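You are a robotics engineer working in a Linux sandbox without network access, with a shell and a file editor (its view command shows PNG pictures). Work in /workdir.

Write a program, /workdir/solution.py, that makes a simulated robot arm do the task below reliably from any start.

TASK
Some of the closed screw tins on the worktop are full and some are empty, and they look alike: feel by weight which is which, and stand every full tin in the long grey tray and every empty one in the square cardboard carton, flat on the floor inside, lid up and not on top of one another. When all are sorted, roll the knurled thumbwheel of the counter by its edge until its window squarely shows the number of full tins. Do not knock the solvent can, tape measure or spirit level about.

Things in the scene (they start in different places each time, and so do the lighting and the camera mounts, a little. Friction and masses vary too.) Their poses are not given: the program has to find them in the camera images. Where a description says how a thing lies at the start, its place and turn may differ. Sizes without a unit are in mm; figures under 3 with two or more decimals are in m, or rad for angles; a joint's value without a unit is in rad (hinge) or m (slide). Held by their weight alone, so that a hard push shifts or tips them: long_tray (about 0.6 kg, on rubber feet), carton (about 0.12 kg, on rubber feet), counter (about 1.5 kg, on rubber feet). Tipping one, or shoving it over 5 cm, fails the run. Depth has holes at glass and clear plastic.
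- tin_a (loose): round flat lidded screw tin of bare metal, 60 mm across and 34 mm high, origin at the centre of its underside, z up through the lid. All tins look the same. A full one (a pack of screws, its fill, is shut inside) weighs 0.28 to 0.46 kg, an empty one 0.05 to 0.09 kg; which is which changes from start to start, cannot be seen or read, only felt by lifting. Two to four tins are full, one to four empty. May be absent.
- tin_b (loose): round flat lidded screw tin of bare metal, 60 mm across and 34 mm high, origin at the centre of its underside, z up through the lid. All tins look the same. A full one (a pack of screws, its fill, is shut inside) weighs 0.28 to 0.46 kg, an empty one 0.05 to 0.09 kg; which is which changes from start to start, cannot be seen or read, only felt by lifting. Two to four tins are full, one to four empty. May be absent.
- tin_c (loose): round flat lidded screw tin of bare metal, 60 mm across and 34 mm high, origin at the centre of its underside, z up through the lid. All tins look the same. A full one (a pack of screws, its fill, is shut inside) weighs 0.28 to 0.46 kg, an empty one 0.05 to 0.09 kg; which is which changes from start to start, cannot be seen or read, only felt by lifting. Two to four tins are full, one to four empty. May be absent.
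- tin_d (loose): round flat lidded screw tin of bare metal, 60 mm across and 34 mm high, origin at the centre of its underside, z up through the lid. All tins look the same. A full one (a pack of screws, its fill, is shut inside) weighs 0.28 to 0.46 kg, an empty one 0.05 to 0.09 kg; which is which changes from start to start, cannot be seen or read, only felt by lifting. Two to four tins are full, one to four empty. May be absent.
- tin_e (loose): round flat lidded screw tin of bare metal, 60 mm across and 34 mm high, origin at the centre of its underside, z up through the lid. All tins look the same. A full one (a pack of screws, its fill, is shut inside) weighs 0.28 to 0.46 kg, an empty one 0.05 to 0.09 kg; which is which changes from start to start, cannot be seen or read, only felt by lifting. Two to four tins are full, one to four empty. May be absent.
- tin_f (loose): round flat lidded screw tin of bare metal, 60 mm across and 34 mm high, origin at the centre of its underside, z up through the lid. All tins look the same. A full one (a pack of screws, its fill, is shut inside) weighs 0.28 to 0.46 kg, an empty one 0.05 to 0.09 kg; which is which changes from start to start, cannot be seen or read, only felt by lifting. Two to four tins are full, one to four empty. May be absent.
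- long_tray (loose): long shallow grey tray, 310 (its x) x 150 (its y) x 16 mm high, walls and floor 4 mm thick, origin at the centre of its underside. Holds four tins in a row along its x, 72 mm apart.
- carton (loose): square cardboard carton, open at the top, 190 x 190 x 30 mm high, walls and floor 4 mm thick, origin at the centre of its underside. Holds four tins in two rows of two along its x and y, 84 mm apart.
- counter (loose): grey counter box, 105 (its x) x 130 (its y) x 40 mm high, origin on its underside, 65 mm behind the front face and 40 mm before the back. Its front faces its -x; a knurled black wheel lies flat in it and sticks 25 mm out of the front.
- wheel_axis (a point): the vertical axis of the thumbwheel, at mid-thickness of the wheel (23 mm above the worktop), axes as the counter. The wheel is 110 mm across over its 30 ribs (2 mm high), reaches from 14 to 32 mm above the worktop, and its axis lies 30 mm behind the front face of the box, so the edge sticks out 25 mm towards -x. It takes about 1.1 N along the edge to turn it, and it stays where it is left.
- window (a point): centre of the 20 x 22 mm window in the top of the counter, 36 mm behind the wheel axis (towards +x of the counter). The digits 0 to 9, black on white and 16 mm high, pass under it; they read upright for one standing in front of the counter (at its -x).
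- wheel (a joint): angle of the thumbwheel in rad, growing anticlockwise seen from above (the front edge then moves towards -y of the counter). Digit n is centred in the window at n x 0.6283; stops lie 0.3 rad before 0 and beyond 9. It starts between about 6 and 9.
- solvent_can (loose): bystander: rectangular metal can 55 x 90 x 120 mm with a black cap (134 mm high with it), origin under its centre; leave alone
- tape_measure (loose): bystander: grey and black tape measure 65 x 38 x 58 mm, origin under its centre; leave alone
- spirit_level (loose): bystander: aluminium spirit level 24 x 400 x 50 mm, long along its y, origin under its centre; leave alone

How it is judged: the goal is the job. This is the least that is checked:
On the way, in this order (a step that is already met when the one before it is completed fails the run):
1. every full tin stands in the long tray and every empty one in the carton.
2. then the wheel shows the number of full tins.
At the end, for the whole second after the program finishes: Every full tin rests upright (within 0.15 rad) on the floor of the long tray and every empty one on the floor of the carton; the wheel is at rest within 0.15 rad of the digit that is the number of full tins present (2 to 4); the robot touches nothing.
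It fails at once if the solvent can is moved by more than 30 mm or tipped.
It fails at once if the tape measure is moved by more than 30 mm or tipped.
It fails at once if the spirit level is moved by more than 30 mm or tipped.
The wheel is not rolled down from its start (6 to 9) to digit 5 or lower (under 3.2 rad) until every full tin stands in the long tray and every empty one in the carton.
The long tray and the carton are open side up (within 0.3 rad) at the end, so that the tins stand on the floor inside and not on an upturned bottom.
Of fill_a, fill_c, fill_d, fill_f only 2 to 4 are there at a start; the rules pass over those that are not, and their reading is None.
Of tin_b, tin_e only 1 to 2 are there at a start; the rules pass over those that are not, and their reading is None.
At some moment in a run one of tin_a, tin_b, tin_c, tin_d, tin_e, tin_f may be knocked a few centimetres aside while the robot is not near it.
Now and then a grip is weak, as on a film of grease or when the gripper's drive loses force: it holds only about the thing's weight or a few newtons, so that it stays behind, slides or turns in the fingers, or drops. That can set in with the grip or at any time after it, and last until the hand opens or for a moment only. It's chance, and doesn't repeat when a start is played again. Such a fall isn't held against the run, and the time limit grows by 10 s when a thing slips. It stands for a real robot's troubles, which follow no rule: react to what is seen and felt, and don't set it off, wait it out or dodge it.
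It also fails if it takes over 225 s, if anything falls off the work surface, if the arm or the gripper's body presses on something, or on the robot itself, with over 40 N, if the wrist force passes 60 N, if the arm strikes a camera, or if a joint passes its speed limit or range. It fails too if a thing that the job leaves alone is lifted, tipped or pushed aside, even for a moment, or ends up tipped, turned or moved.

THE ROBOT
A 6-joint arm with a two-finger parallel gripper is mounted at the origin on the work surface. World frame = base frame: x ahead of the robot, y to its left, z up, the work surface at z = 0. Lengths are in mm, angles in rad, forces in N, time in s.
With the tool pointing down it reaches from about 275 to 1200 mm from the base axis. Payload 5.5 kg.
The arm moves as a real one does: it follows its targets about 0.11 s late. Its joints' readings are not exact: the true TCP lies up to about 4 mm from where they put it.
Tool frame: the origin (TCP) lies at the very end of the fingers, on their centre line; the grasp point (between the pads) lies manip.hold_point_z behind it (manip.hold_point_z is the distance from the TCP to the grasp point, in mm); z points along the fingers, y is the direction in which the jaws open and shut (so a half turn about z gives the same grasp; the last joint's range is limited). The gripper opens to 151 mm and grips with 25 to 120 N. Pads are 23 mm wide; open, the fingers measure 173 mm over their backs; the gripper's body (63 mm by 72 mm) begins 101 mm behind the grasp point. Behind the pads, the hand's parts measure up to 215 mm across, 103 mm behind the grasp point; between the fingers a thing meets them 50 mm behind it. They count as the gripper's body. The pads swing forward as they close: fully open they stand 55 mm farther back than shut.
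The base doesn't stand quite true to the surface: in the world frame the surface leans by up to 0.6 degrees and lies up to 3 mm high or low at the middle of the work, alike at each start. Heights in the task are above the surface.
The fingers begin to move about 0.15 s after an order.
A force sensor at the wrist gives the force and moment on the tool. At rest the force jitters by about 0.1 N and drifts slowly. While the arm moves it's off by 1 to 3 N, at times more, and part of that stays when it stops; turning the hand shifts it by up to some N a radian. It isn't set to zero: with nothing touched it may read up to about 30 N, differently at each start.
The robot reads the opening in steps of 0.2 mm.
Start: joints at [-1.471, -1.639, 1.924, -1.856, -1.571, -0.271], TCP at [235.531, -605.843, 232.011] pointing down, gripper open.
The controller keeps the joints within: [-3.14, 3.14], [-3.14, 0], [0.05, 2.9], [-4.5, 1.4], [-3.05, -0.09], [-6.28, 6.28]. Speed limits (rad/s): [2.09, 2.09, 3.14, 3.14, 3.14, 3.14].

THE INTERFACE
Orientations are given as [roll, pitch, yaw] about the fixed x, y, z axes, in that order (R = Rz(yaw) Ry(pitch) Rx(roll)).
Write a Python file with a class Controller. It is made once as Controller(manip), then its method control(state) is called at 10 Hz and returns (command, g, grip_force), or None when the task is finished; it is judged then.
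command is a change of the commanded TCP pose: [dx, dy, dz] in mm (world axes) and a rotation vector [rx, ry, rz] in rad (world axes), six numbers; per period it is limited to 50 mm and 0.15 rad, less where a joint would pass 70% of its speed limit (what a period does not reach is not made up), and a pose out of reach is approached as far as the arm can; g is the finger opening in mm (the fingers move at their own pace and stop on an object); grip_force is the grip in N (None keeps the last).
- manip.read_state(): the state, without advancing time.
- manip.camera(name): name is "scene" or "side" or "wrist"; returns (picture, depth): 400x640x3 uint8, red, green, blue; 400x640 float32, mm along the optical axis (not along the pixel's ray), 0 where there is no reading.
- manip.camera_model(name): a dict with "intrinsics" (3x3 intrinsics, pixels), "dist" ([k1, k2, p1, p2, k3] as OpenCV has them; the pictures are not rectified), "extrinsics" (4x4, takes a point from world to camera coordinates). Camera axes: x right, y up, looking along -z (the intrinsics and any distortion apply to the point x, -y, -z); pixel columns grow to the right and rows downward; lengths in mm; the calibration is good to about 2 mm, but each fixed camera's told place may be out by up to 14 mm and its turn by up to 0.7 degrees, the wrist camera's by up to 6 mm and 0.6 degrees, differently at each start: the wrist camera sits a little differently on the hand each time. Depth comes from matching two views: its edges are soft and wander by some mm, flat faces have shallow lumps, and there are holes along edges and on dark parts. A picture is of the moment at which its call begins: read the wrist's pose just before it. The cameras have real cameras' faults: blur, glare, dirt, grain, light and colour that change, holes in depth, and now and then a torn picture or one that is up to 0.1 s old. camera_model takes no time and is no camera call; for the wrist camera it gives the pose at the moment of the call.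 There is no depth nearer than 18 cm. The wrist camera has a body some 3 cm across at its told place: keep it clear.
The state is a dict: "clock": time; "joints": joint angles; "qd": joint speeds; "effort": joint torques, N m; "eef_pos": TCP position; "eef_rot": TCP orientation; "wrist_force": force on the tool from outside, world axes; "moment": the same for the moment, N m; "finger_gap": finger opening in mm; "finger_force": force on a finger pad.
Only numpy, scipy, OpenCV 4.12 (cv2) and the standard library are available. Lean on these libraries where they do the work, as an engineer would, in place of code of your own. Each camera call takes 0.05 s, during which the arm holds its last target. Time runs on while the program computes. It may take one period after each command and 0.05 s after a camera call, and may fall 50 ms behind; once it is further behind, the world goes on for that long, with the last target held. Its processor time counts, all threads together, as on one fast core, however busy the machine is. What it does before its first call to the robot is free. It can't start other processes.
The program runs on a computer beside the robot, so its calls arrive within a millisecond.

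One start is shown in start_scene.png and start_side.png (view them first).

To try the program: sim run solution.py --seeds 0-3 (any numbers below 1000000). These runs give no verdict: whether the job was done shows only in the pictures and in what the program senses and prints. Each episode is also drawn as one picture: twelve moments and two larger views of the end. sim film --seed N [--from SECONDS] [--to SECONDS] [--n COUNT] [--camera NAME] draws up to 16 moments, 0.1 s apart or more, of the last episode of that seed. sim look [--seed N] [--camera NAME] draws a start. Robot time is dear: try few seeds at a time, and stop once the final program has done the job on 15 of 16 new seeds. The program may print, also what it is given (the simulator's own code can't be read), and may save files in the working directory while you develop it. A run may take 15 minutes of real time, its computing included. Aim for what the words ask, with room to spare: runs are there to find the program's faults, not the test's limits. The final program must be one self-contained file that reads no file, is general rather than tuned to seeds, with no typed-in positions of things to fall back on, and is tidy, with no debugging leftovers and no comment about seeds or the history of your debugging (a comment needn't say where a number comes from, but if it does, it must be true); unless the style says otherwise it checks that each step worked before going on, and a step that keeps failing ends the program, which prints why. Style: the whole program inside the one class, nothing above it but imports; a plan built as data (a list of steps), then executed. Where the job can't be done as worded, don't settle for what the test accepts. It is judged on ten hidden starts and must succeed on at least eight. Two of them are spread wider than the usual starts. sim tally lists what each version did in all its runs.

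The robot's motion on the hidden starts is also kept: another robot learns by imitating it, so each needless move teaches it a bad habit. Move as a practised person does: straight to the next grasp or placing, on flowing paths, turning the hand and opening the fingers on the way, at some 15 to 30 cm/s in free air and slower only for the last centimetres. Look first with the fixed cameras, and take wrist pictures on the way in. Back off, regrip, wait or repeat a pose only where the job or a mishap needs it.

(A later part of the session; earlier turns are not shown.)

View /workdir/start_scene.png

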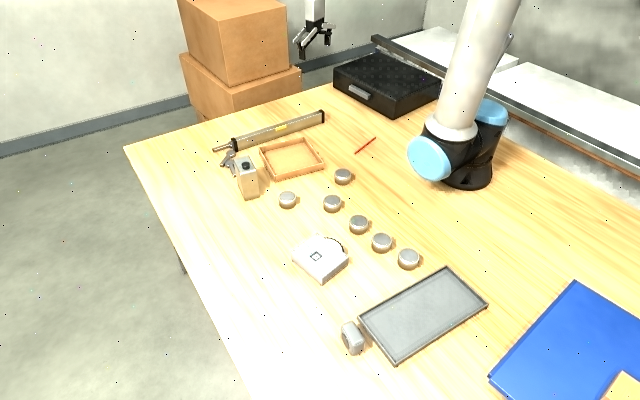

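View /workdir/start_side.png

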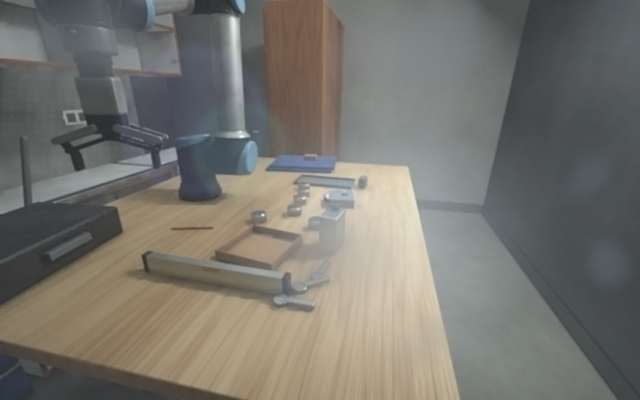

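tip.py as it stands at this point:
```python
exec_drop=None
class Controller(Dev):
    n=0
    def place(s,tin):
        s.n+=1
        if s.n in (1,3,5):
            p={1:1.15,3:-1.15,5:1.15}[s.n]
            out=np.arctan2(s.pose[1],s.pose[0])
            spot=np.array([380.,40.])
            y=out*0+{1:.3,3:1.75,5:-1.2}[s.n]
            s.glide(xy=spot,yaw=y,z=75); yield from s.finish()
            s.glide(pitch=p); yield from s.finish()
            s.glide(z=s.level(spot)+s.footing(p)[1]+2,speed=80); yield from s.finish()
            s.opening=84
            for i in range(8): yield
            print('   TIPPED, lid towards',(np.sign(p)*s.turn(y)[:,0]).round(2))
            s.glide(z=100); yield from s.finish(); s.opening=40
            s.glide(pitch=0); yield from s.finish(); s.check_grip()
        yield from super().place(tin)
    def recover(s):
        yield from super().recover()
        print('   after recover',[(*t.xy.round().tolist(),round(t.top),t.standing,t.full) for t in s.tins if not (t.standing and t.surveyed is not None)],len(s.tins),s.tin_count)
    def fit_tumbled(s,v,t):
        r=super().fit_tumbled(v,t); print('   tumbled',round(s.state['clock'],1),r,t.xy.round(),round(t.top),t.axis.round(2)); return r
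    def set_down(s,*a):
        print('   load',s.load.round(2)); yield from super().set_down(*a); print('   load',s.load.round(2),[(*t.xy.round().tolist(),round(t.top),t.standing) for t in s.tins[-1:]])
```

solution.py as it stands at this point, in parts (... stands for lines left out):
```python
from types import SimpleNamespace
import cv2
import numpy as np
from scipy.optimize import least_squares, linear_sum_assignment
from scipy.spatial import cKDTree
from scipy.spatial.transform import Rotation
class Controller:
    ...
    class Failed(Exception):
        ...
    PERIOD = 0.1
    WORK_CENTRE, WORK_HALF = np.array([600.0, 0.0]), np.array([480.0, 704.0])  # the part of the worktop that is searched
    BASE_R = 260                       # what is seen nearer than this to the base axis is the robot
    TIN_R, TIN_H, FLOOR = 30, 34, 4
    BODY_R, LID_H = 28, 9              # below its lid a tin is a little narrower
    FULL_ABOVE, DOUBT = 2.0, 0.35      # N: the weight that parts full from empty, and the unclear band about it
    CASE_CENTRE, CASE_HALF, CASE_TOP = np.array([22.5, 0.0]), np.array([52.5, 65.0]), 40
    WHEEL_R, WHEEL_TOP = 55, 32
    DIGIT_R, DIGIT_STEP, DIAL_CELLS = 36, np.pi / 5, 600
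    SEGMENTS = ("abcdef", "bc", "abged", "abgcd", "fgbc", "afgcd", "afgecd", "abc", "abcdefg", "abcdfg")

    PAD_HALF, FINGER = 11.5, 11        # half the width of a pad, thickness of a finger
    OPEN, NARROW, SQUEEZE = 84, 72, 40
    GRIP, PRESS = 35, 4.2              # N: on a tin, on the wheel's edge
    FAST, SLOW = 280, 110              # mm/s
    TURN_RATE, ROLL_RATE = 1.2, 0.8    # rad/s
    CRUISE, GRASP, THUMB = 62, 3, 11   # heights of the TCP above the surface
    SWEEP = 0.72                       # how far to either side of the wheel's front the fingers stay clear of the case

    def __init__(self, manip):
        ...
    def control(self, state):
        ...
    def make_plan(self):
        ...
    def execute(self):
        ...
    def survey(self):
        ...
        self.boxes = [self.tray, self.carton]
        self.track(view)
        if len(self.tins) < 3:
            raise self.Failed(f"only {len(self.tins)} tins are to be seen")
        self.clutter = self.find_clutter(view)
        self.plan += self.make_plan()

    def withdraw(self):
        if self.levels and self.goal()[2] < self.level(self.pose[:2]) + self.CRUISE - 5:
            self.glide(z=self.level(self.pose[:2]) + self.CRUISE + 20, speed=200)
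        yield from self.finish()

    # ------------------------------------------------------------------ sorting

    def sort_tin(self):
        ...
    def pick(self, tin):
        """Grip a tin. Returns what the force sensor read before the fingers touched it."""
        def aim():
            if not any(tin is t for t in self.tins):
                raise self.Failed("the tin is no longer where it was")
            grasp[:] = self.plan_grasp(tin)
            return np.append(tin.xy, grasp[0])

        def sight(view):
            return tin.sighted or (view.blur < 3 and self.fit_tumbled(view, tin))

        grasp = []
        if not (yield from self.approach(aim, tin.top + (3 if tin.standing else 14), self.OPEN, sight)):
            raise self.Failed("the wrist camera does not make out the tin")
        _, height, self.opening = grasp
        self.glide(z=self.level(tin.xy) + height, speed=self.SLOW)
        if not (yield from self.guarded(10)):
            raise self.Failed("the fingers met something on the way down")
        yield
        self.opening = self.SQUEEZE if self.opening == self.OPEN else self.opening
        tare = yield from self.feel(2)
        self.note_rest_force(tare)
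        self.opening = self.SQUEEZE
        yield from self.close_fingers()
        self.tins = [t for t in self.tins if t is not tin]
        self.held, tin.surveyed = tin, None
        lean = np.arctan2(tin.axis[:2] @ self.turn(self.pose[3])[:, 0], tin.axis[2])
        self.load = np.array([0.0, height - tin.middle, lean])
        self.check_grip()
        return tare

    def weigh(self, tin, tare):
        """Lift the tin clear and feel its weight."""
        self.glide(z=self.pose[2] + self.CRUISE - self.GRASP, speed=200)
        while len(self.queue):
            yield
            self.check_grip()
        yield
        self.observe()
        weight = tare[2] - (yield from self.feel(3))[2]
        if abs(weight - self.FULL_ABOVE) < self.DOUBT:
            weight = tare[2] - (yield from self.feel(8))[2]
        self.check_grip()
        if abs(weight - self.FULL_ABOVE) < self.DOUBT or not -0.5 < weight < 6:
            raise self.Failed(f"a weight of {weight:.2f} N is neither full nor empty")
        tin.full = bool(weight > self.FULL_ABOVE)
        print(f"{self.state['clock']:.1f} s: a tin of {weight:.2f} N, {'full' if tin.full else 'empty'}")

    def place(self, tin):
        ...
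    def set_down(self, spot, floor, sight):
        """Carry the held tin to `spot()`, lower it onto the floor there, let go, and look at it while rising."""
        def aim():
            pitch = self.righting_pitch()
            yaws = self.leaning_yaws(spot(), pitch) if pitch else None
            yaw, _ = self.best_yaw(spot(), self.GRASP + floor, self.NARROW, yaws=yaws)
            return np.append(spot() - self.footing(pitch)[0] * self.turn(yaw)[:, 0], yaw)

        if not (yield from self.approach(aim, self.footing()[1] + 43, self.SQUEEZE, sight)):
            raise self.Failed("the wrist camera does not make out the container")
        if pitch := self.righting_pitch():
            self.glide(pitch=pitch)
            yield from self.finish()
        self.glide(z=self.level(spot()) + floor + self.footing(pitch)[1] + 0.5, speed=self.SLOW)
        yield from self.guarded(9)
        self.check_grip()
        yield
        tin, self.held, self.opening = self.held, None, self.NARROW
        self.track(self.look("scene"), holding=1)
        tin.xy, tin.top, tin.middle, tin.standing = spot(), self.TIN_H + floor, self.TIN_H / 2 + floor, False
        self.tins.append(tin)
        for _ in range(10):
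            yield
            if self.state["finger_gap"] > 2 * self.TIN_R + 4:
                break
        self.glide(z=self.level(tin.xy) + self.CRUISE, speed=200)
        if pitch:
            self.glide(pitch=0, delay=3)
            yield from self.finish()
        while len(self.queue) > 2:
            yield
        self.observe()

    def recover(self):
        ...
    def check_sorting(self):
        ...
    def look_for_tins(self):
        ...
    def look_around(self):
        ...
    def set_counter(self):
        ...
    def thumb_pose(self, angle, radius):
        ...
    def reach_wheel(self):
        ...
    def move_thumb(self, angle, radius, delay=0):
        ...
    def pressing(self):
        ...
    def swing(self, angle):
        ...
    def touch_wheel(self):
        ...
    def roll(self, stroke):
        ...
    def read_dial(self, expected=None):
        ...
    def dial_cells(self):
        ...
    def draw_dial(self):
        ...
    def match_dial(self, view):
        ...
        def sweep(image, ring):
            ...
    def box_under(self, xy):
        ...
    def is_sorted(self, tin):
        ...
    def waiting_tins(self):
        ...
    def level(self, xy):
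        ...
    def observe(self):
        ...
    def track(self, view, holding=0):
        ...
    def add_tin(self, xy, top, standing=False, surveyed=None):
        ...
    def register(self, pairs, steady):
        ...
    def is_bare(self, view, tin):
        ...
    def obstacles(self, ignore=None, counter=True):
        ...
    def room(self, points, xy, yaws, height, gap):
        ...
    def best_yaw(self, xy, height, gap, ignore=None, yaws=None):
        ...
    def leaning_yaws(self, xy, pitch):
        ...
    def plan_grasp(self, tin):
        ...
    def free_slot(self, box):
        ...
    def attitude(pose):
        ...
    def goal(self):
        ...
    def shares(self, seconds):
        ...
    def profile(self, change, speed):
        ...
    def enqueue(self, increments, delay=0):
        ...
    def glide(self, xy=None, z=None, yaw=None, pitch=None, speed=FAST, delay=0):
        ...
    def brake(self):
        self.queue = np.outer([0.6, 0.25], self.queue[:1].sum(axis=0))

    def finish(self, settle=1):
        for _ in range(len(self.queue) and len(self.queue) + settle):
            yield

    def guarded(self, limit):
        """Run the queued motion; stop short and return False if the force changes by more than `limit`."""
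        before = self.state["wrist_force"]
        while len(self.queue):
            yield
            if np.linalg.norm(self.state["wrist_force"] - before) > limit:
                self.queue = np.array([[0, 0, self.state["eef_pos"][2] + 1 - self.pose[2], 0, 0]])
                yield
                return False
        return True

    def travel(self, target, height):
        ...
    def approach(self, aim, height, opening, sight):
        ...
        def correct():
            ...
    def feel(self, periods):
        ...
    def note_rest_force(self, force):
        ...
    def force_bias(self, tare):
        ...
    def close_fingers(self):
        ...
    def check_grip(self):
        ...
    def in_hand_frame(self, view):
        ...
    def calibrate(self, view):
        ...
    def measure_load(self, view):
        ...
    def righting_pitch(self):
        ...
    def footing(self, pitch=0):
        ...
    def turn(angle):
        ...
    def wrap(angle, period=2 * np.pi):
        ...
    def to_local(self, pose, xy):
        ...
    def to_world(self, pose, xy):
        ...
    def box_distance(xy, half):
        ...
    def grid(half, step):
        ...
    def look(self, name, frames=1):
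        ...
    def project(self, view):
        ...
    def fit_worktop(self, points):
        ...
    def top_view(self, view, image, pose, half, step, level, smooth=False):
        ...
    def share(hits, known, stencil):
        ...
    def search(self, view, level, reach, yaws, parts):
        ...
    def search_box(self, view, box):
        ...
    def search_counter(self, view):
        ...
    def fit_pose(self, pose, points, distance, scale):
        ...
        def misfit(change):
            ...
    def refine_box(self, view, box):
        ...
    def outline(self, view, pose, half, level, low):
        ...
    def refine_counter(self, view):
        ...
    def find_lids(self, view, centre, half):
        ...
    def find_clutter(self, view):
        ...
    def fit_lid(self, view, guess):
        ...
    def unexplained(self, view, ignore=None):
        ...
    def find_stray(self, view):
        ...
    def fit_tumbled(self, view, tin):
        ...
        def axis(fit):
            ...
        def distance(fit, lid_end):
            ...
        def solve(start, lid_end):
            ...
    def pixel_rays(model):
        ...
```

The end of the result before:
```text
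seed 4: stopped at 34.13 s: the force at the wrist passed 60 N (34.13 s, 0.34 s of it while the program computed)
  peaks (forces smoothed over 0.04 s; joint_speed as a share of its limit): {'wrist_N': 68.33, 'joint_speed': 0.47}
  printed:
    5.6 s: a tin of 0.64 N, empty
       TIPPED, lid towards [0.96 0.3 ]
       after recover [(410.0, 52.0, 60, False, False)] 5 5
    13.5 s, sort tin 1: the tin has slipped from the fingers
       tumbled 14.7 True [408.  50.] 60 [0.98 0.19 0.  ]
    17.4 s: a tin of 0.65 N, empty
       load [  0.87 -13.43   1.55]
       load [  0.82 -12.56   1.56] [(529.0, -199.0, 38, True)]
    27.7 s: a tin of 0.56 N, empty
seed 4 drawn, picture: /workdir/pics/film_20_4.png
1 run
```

```bash
cd /workdir; sim film --seed 4 --from 17 --to 34.1 --n 16 --camera side
```

```bash
cd /workdir; sim film --seed 4 --from 31 --to 34.1 --n 8 --camera wrist; ls data/run?.pkl
```

```text
picture: /workdir/pics/part_2_4.png
```

```text
picture: /workdir/pics/part_3_4.png
data/run0.pkl
data/run1.pkl
data/run2.pkl
data/run3.pkl
data/run4.pkl
data/run5.pkl
data/run6.pkl
```

View /workdir/pics/part_2_4.png

View /workdir/pics/part_3_4.png

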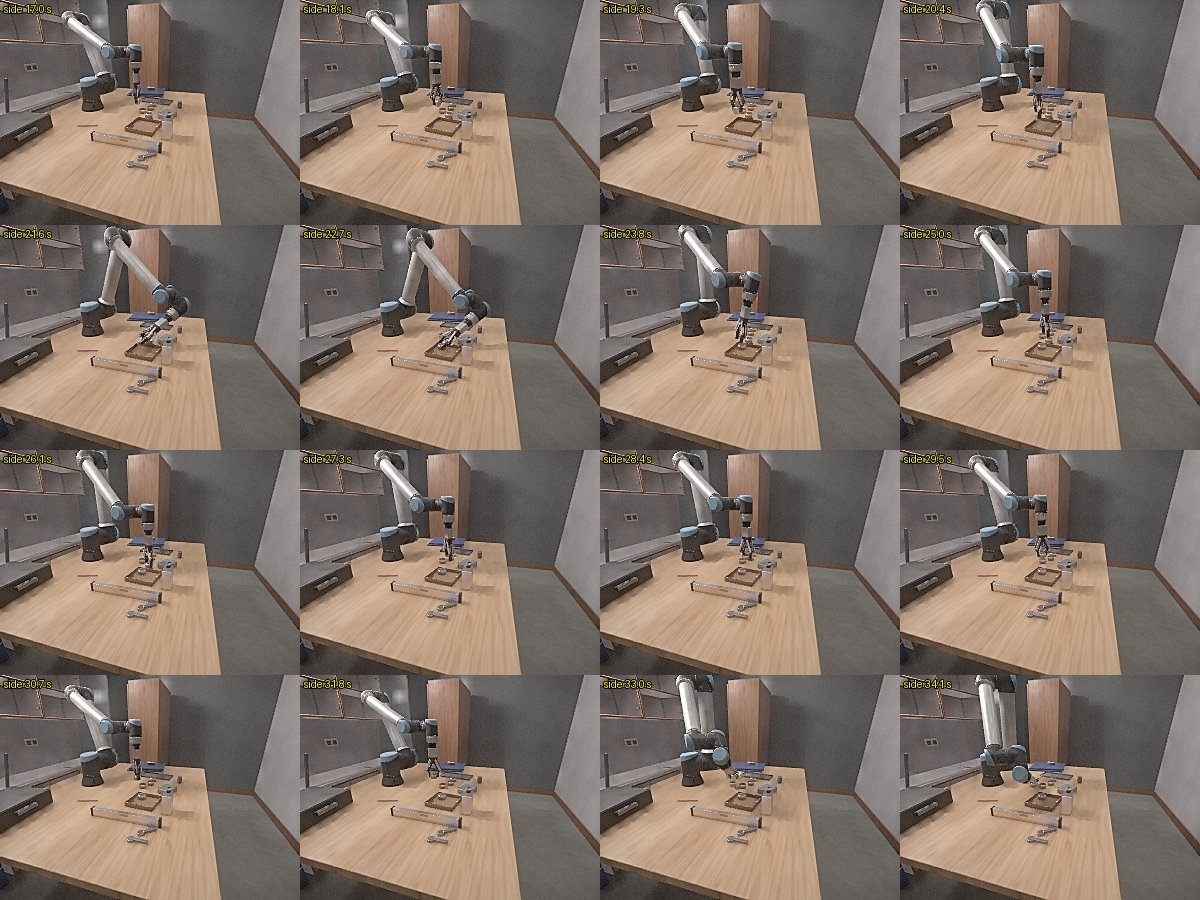

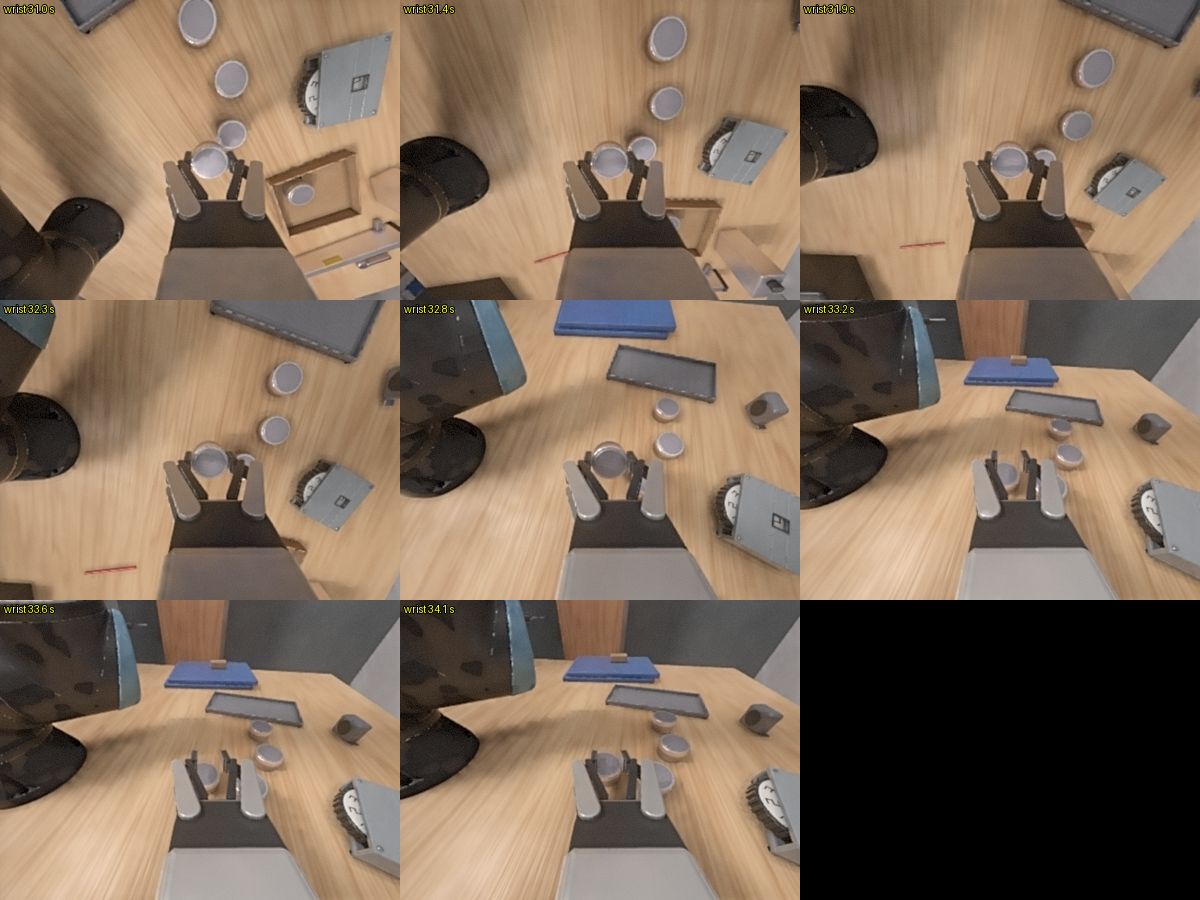

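```bash
cd /workdir; python3 - <<'E'
s=open('solution.py').read()
def rep(a,b,n=1):
    global s
    assert s.count(a)==n,(a,s.count(a)); s=s.replace(a,b)
rep("GRIP, PRESS = 35, 4.2 ","GRIP, PRESS = 26, 4.2 ")
rep('''        self.queue = np.outer([0.6, 0.25], self.queue[:1].sum(axis=0))
''','''        """Drop the queued motion: ease out of a level move, but take a descent back at once."""
        self.queue = np.outer([0.6, 0.25], self.queue[:1].sum(axis=0) * [1, 1, 0, 1, 1])
        behind = self.state["eef_pos"][2] - self.pose[2]
        if behind > 0.5:
            self.queue[0, 2] = 1.5 * behind
''')
rep('''        for _ in range(len(self.queue) and len(self.queue) + settle):
            yield
''','''        for _ in range(len(self.queue) and len(self.queue) + settle):
            yield
            self.check_grip()
''')
rep('''            yield
            if np.linalg.norm(self.state["wrist_force"] - before) > limit:
                self.queue = np.array([[0, 0, self.state["eef_pos"][2] + 1 - self.pose[2], 0, 0]])
                yield
''','''            yield
            self.check_grip()
            if np.linalg.norm(self.state["wrist_force"] - before) > limit:
                self.brake()
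                yield from self.finish(settle=0)
''')
rep('''        yield from self.guarded(9)
        self.check_grip()
''','''        yield from self.guarded(9)
''')
rep('''        while len(self.queue):
            yield
            self.check_grip()
        yield
        self.observe()
        weight''','''        yield from self.finish()
        self.observe()
        weight''')
rep('''                yield
            self.check_grip()
            if done:''','''                yield
                self.check_grip()
            if done:''')
rep('''    def withdraw(self):
''','''    def withdraw(self):
        self.held = None
''') if 0 else None
open('solution.py','w').write(s)
t=open('tip.py').read().replace("{1:1.15,3:-1.15,5:1.15}","{1:-1.15,3:1.15,5:-1.15}").replace("{1:.3,3:1.75,5:-1.2}","{1:1.9,3:-.9,5:-1.7}").replace("[380.,40.]","[390.,-20.]")
open('tip.py','w').write(t)
E
python3 mkdev.py tip.py; sim run dev.py --seeds 1
```

```text
seed 1: ran (96.48 s, 0.38 s of it while the program computed)
  peaks (forces smoothed over 0.04 s; joint_speed as a share of its limit): {'wrist_N': 10.97, 'joint_speed': 0.55}
  printed:
    5.6 s: a tin of 0.47 N, empty
       TIPPED, lid towards [ 0.32 -0.95]
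       after recover [(389.0, -50.0, 59, False, False)] 5 5
    14.4 s, sort tin 1: the tin has slipped from the fingers
       tumbled 15.5 True [392. -56.] 60 [ 0.33 -0.94  0.  ]
       tumbled 18.6 True [392. -53.] 60 [ 0.33 -0.95  0.  ]
    21.2 s: a tin of 0.90 N, empty
       load [  0.62 -13.64   1.55]
       load [  0.56 -13.7    1.55] [(451.0, -252.0, 38, True)]
    30.6 s: a tin of 3.27 N, full
       TIPPED, lid towards [ 0.62 -0.78]
       after recover [(453.0, -250.0, 38, True, False), (421.0, -39.0, 59, False, True)] 5 5
    38.1 s, sort tin 2: the tin has slipped from the fingers
       tumbled 39.2 True [418. -37.] 60 [ 0.63 -0.78  0.  ]
    41.8 s: a tin of 3.19 N, full
       load [  0.61 -13.57   1.55]
       load [  0.58 -13.46   1.56] [(392.0, 392.0, 38, True)]
    51.7 s: a tin of 1.22 N, empty
       TIPPED, lid towards [0.13 0.99]
       after recover [(454.0, -247.0, 38, True, False), (507.0, 561.0, 36, True, None), (392.0, 392.0, 38, True, True), (398.0, 8.0, 59, False, False)] 6 6
    59.2 s, sort tin 3: the tin has slipped from the fingers
       tumbled 60.3 True [399.  15.] 60 [0.14 0.99 0.01]
       tumbled 63.3 True [398.  13.] 60 [0.12 0.99 0.  ]
    65.9 s: a tin of 1.03 N, empty
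       load [  0.97 -13.29   1.56]
       load [  0.85 -13.35   1.56] [(524.0, -251.0, 38, True)]
    77.9 s: a tin of 3.54 N, full
       load [ -1.02 -13.04   0.  ]
       load [-1.090e+00 -1.293e+01  1.000e-02] [(462.0, 406.0, 38, True)]
       tumbled 82.4 False [507. 561.] 36 [0. 0. 1.]
       tumbled 82.6 False [507. 561.] 36 [0. 0. 1.]
       after recover [(452.0, -253.0, 38, True, False), (392.0, 391.0, 38, True, True), (524.0, -251.0, 38, True, False), (462.0, 406.0, 38, True, True), (336.0, 707.0, 37, True, None)] 6 6
    83.2 s, sort tin 5: the tin is no longer where it was
       tumbled 87.4 False [336. 707.] 37 [0. 0. 1.]
       tumbled 87.5 False [336. 707.] 37 [0. 0. 1.]
       tumbled 87.7 False [336. 707.] 37 [0. 0. 1.]
       tumbled 87.8 False [336. 707.] 37 [0. 0. 1.]
       after recover [(452.0, -253.0, 38, True, False), (392.0, 391.0, 38, True, True), (524.0, -251.0, 38, True, False), (462.0, 406.0, 38, True, True), (336.0, 707.0, 37, True, None), (163.0, 673.0, 35, False, None)] 7 7
    88.7 s, sort tin 5: the wrist camera does not make out the tin
       tumbled 89.4 False [336. 707.] 37 [0. 0. 1.]
       tumbled 89.5 False [336. 707.] 37 [0. 0. 1.]
       tumbled 89.7 False [336. 707.] 37 [0. 0. 1.]
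       tumbled 89.8 False [336. 707.] 37 [0. 0. 1.]
       after recover [(452.0, -253.0, 38, True, False), (392.0, 391.0, 38, True, True), (524.0, -251.0, 38, True, False), (462.0, 406.0, 38, True, True), (336.0, 707.0, 37, True, None), (164.0, 674.0, 35, False, None)] 7 7
    90.7 s, sort tin 5: the wrist camera does not make out the tin
       tumbled 91.4 False [336. 707.] 37 [0. 0. 1.]
       tumbled 91.5 False [336. 707.] 37 [0. 0. 1.]
       tumbled 91.7 False [336. 707.] 37 [0. 0. 1.]
       tumbled 91.8 False [336. 707.] 37 [0. 0. 1.]
       after recover [(452.0, -253.0, 38, True, False), (392.0, 391.0, 38, True, True), (524.0, -251.0, 38, True, False), (462.0, 406.0, 38, True, True), (336.0, 707.0, 37, True, None), (159.0, 671.0, 35, False, None)] 7 7
    92.7 s, sort tin 5: the wrist camera does not make out the tin
       tumbled 93.4 False [336. 707.] 37 [0. 0. 1.]
       tumbled 93.5 False [336. 707.] 37 [0. 0. 1.]
       tumbled 93.7 False [336. 707.] 37 [0. 0. 1.]
       tumbled 93.8 False [336. 707.] 37 [0. 0. 1.]
       after recover [(452.0, -253.0, 38, True, False), (392.0, 391.0, 38, True, True), (524.0, -251.0, 38, True, False), (462.0, 406.0, 38, True, True), (336.0, 707.0, 37, True, None), (164.0, 674.0, 35, False, None)] 7 7
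    94.7 s, sort tin 5: the wrist camera does not make out the tin
    Stopping, because the step 'sort tin 5' keeps failing.
    run 7 fix [0.5 3.2 1.5] [-12.  -8.] n 7
      final [('carton', [38.0, 42.0])] 37.1  final [444. 225.] 33.6  final [('tray', [-42.0, -8.0])] 37.9  final [('tray', [32.0, -2.0])] 38.5  final [('carton', [-37.0, 35.0])] 37.2
seed 1 drawn, picture: /workdir/pics/film_21_1.png
1 run
```

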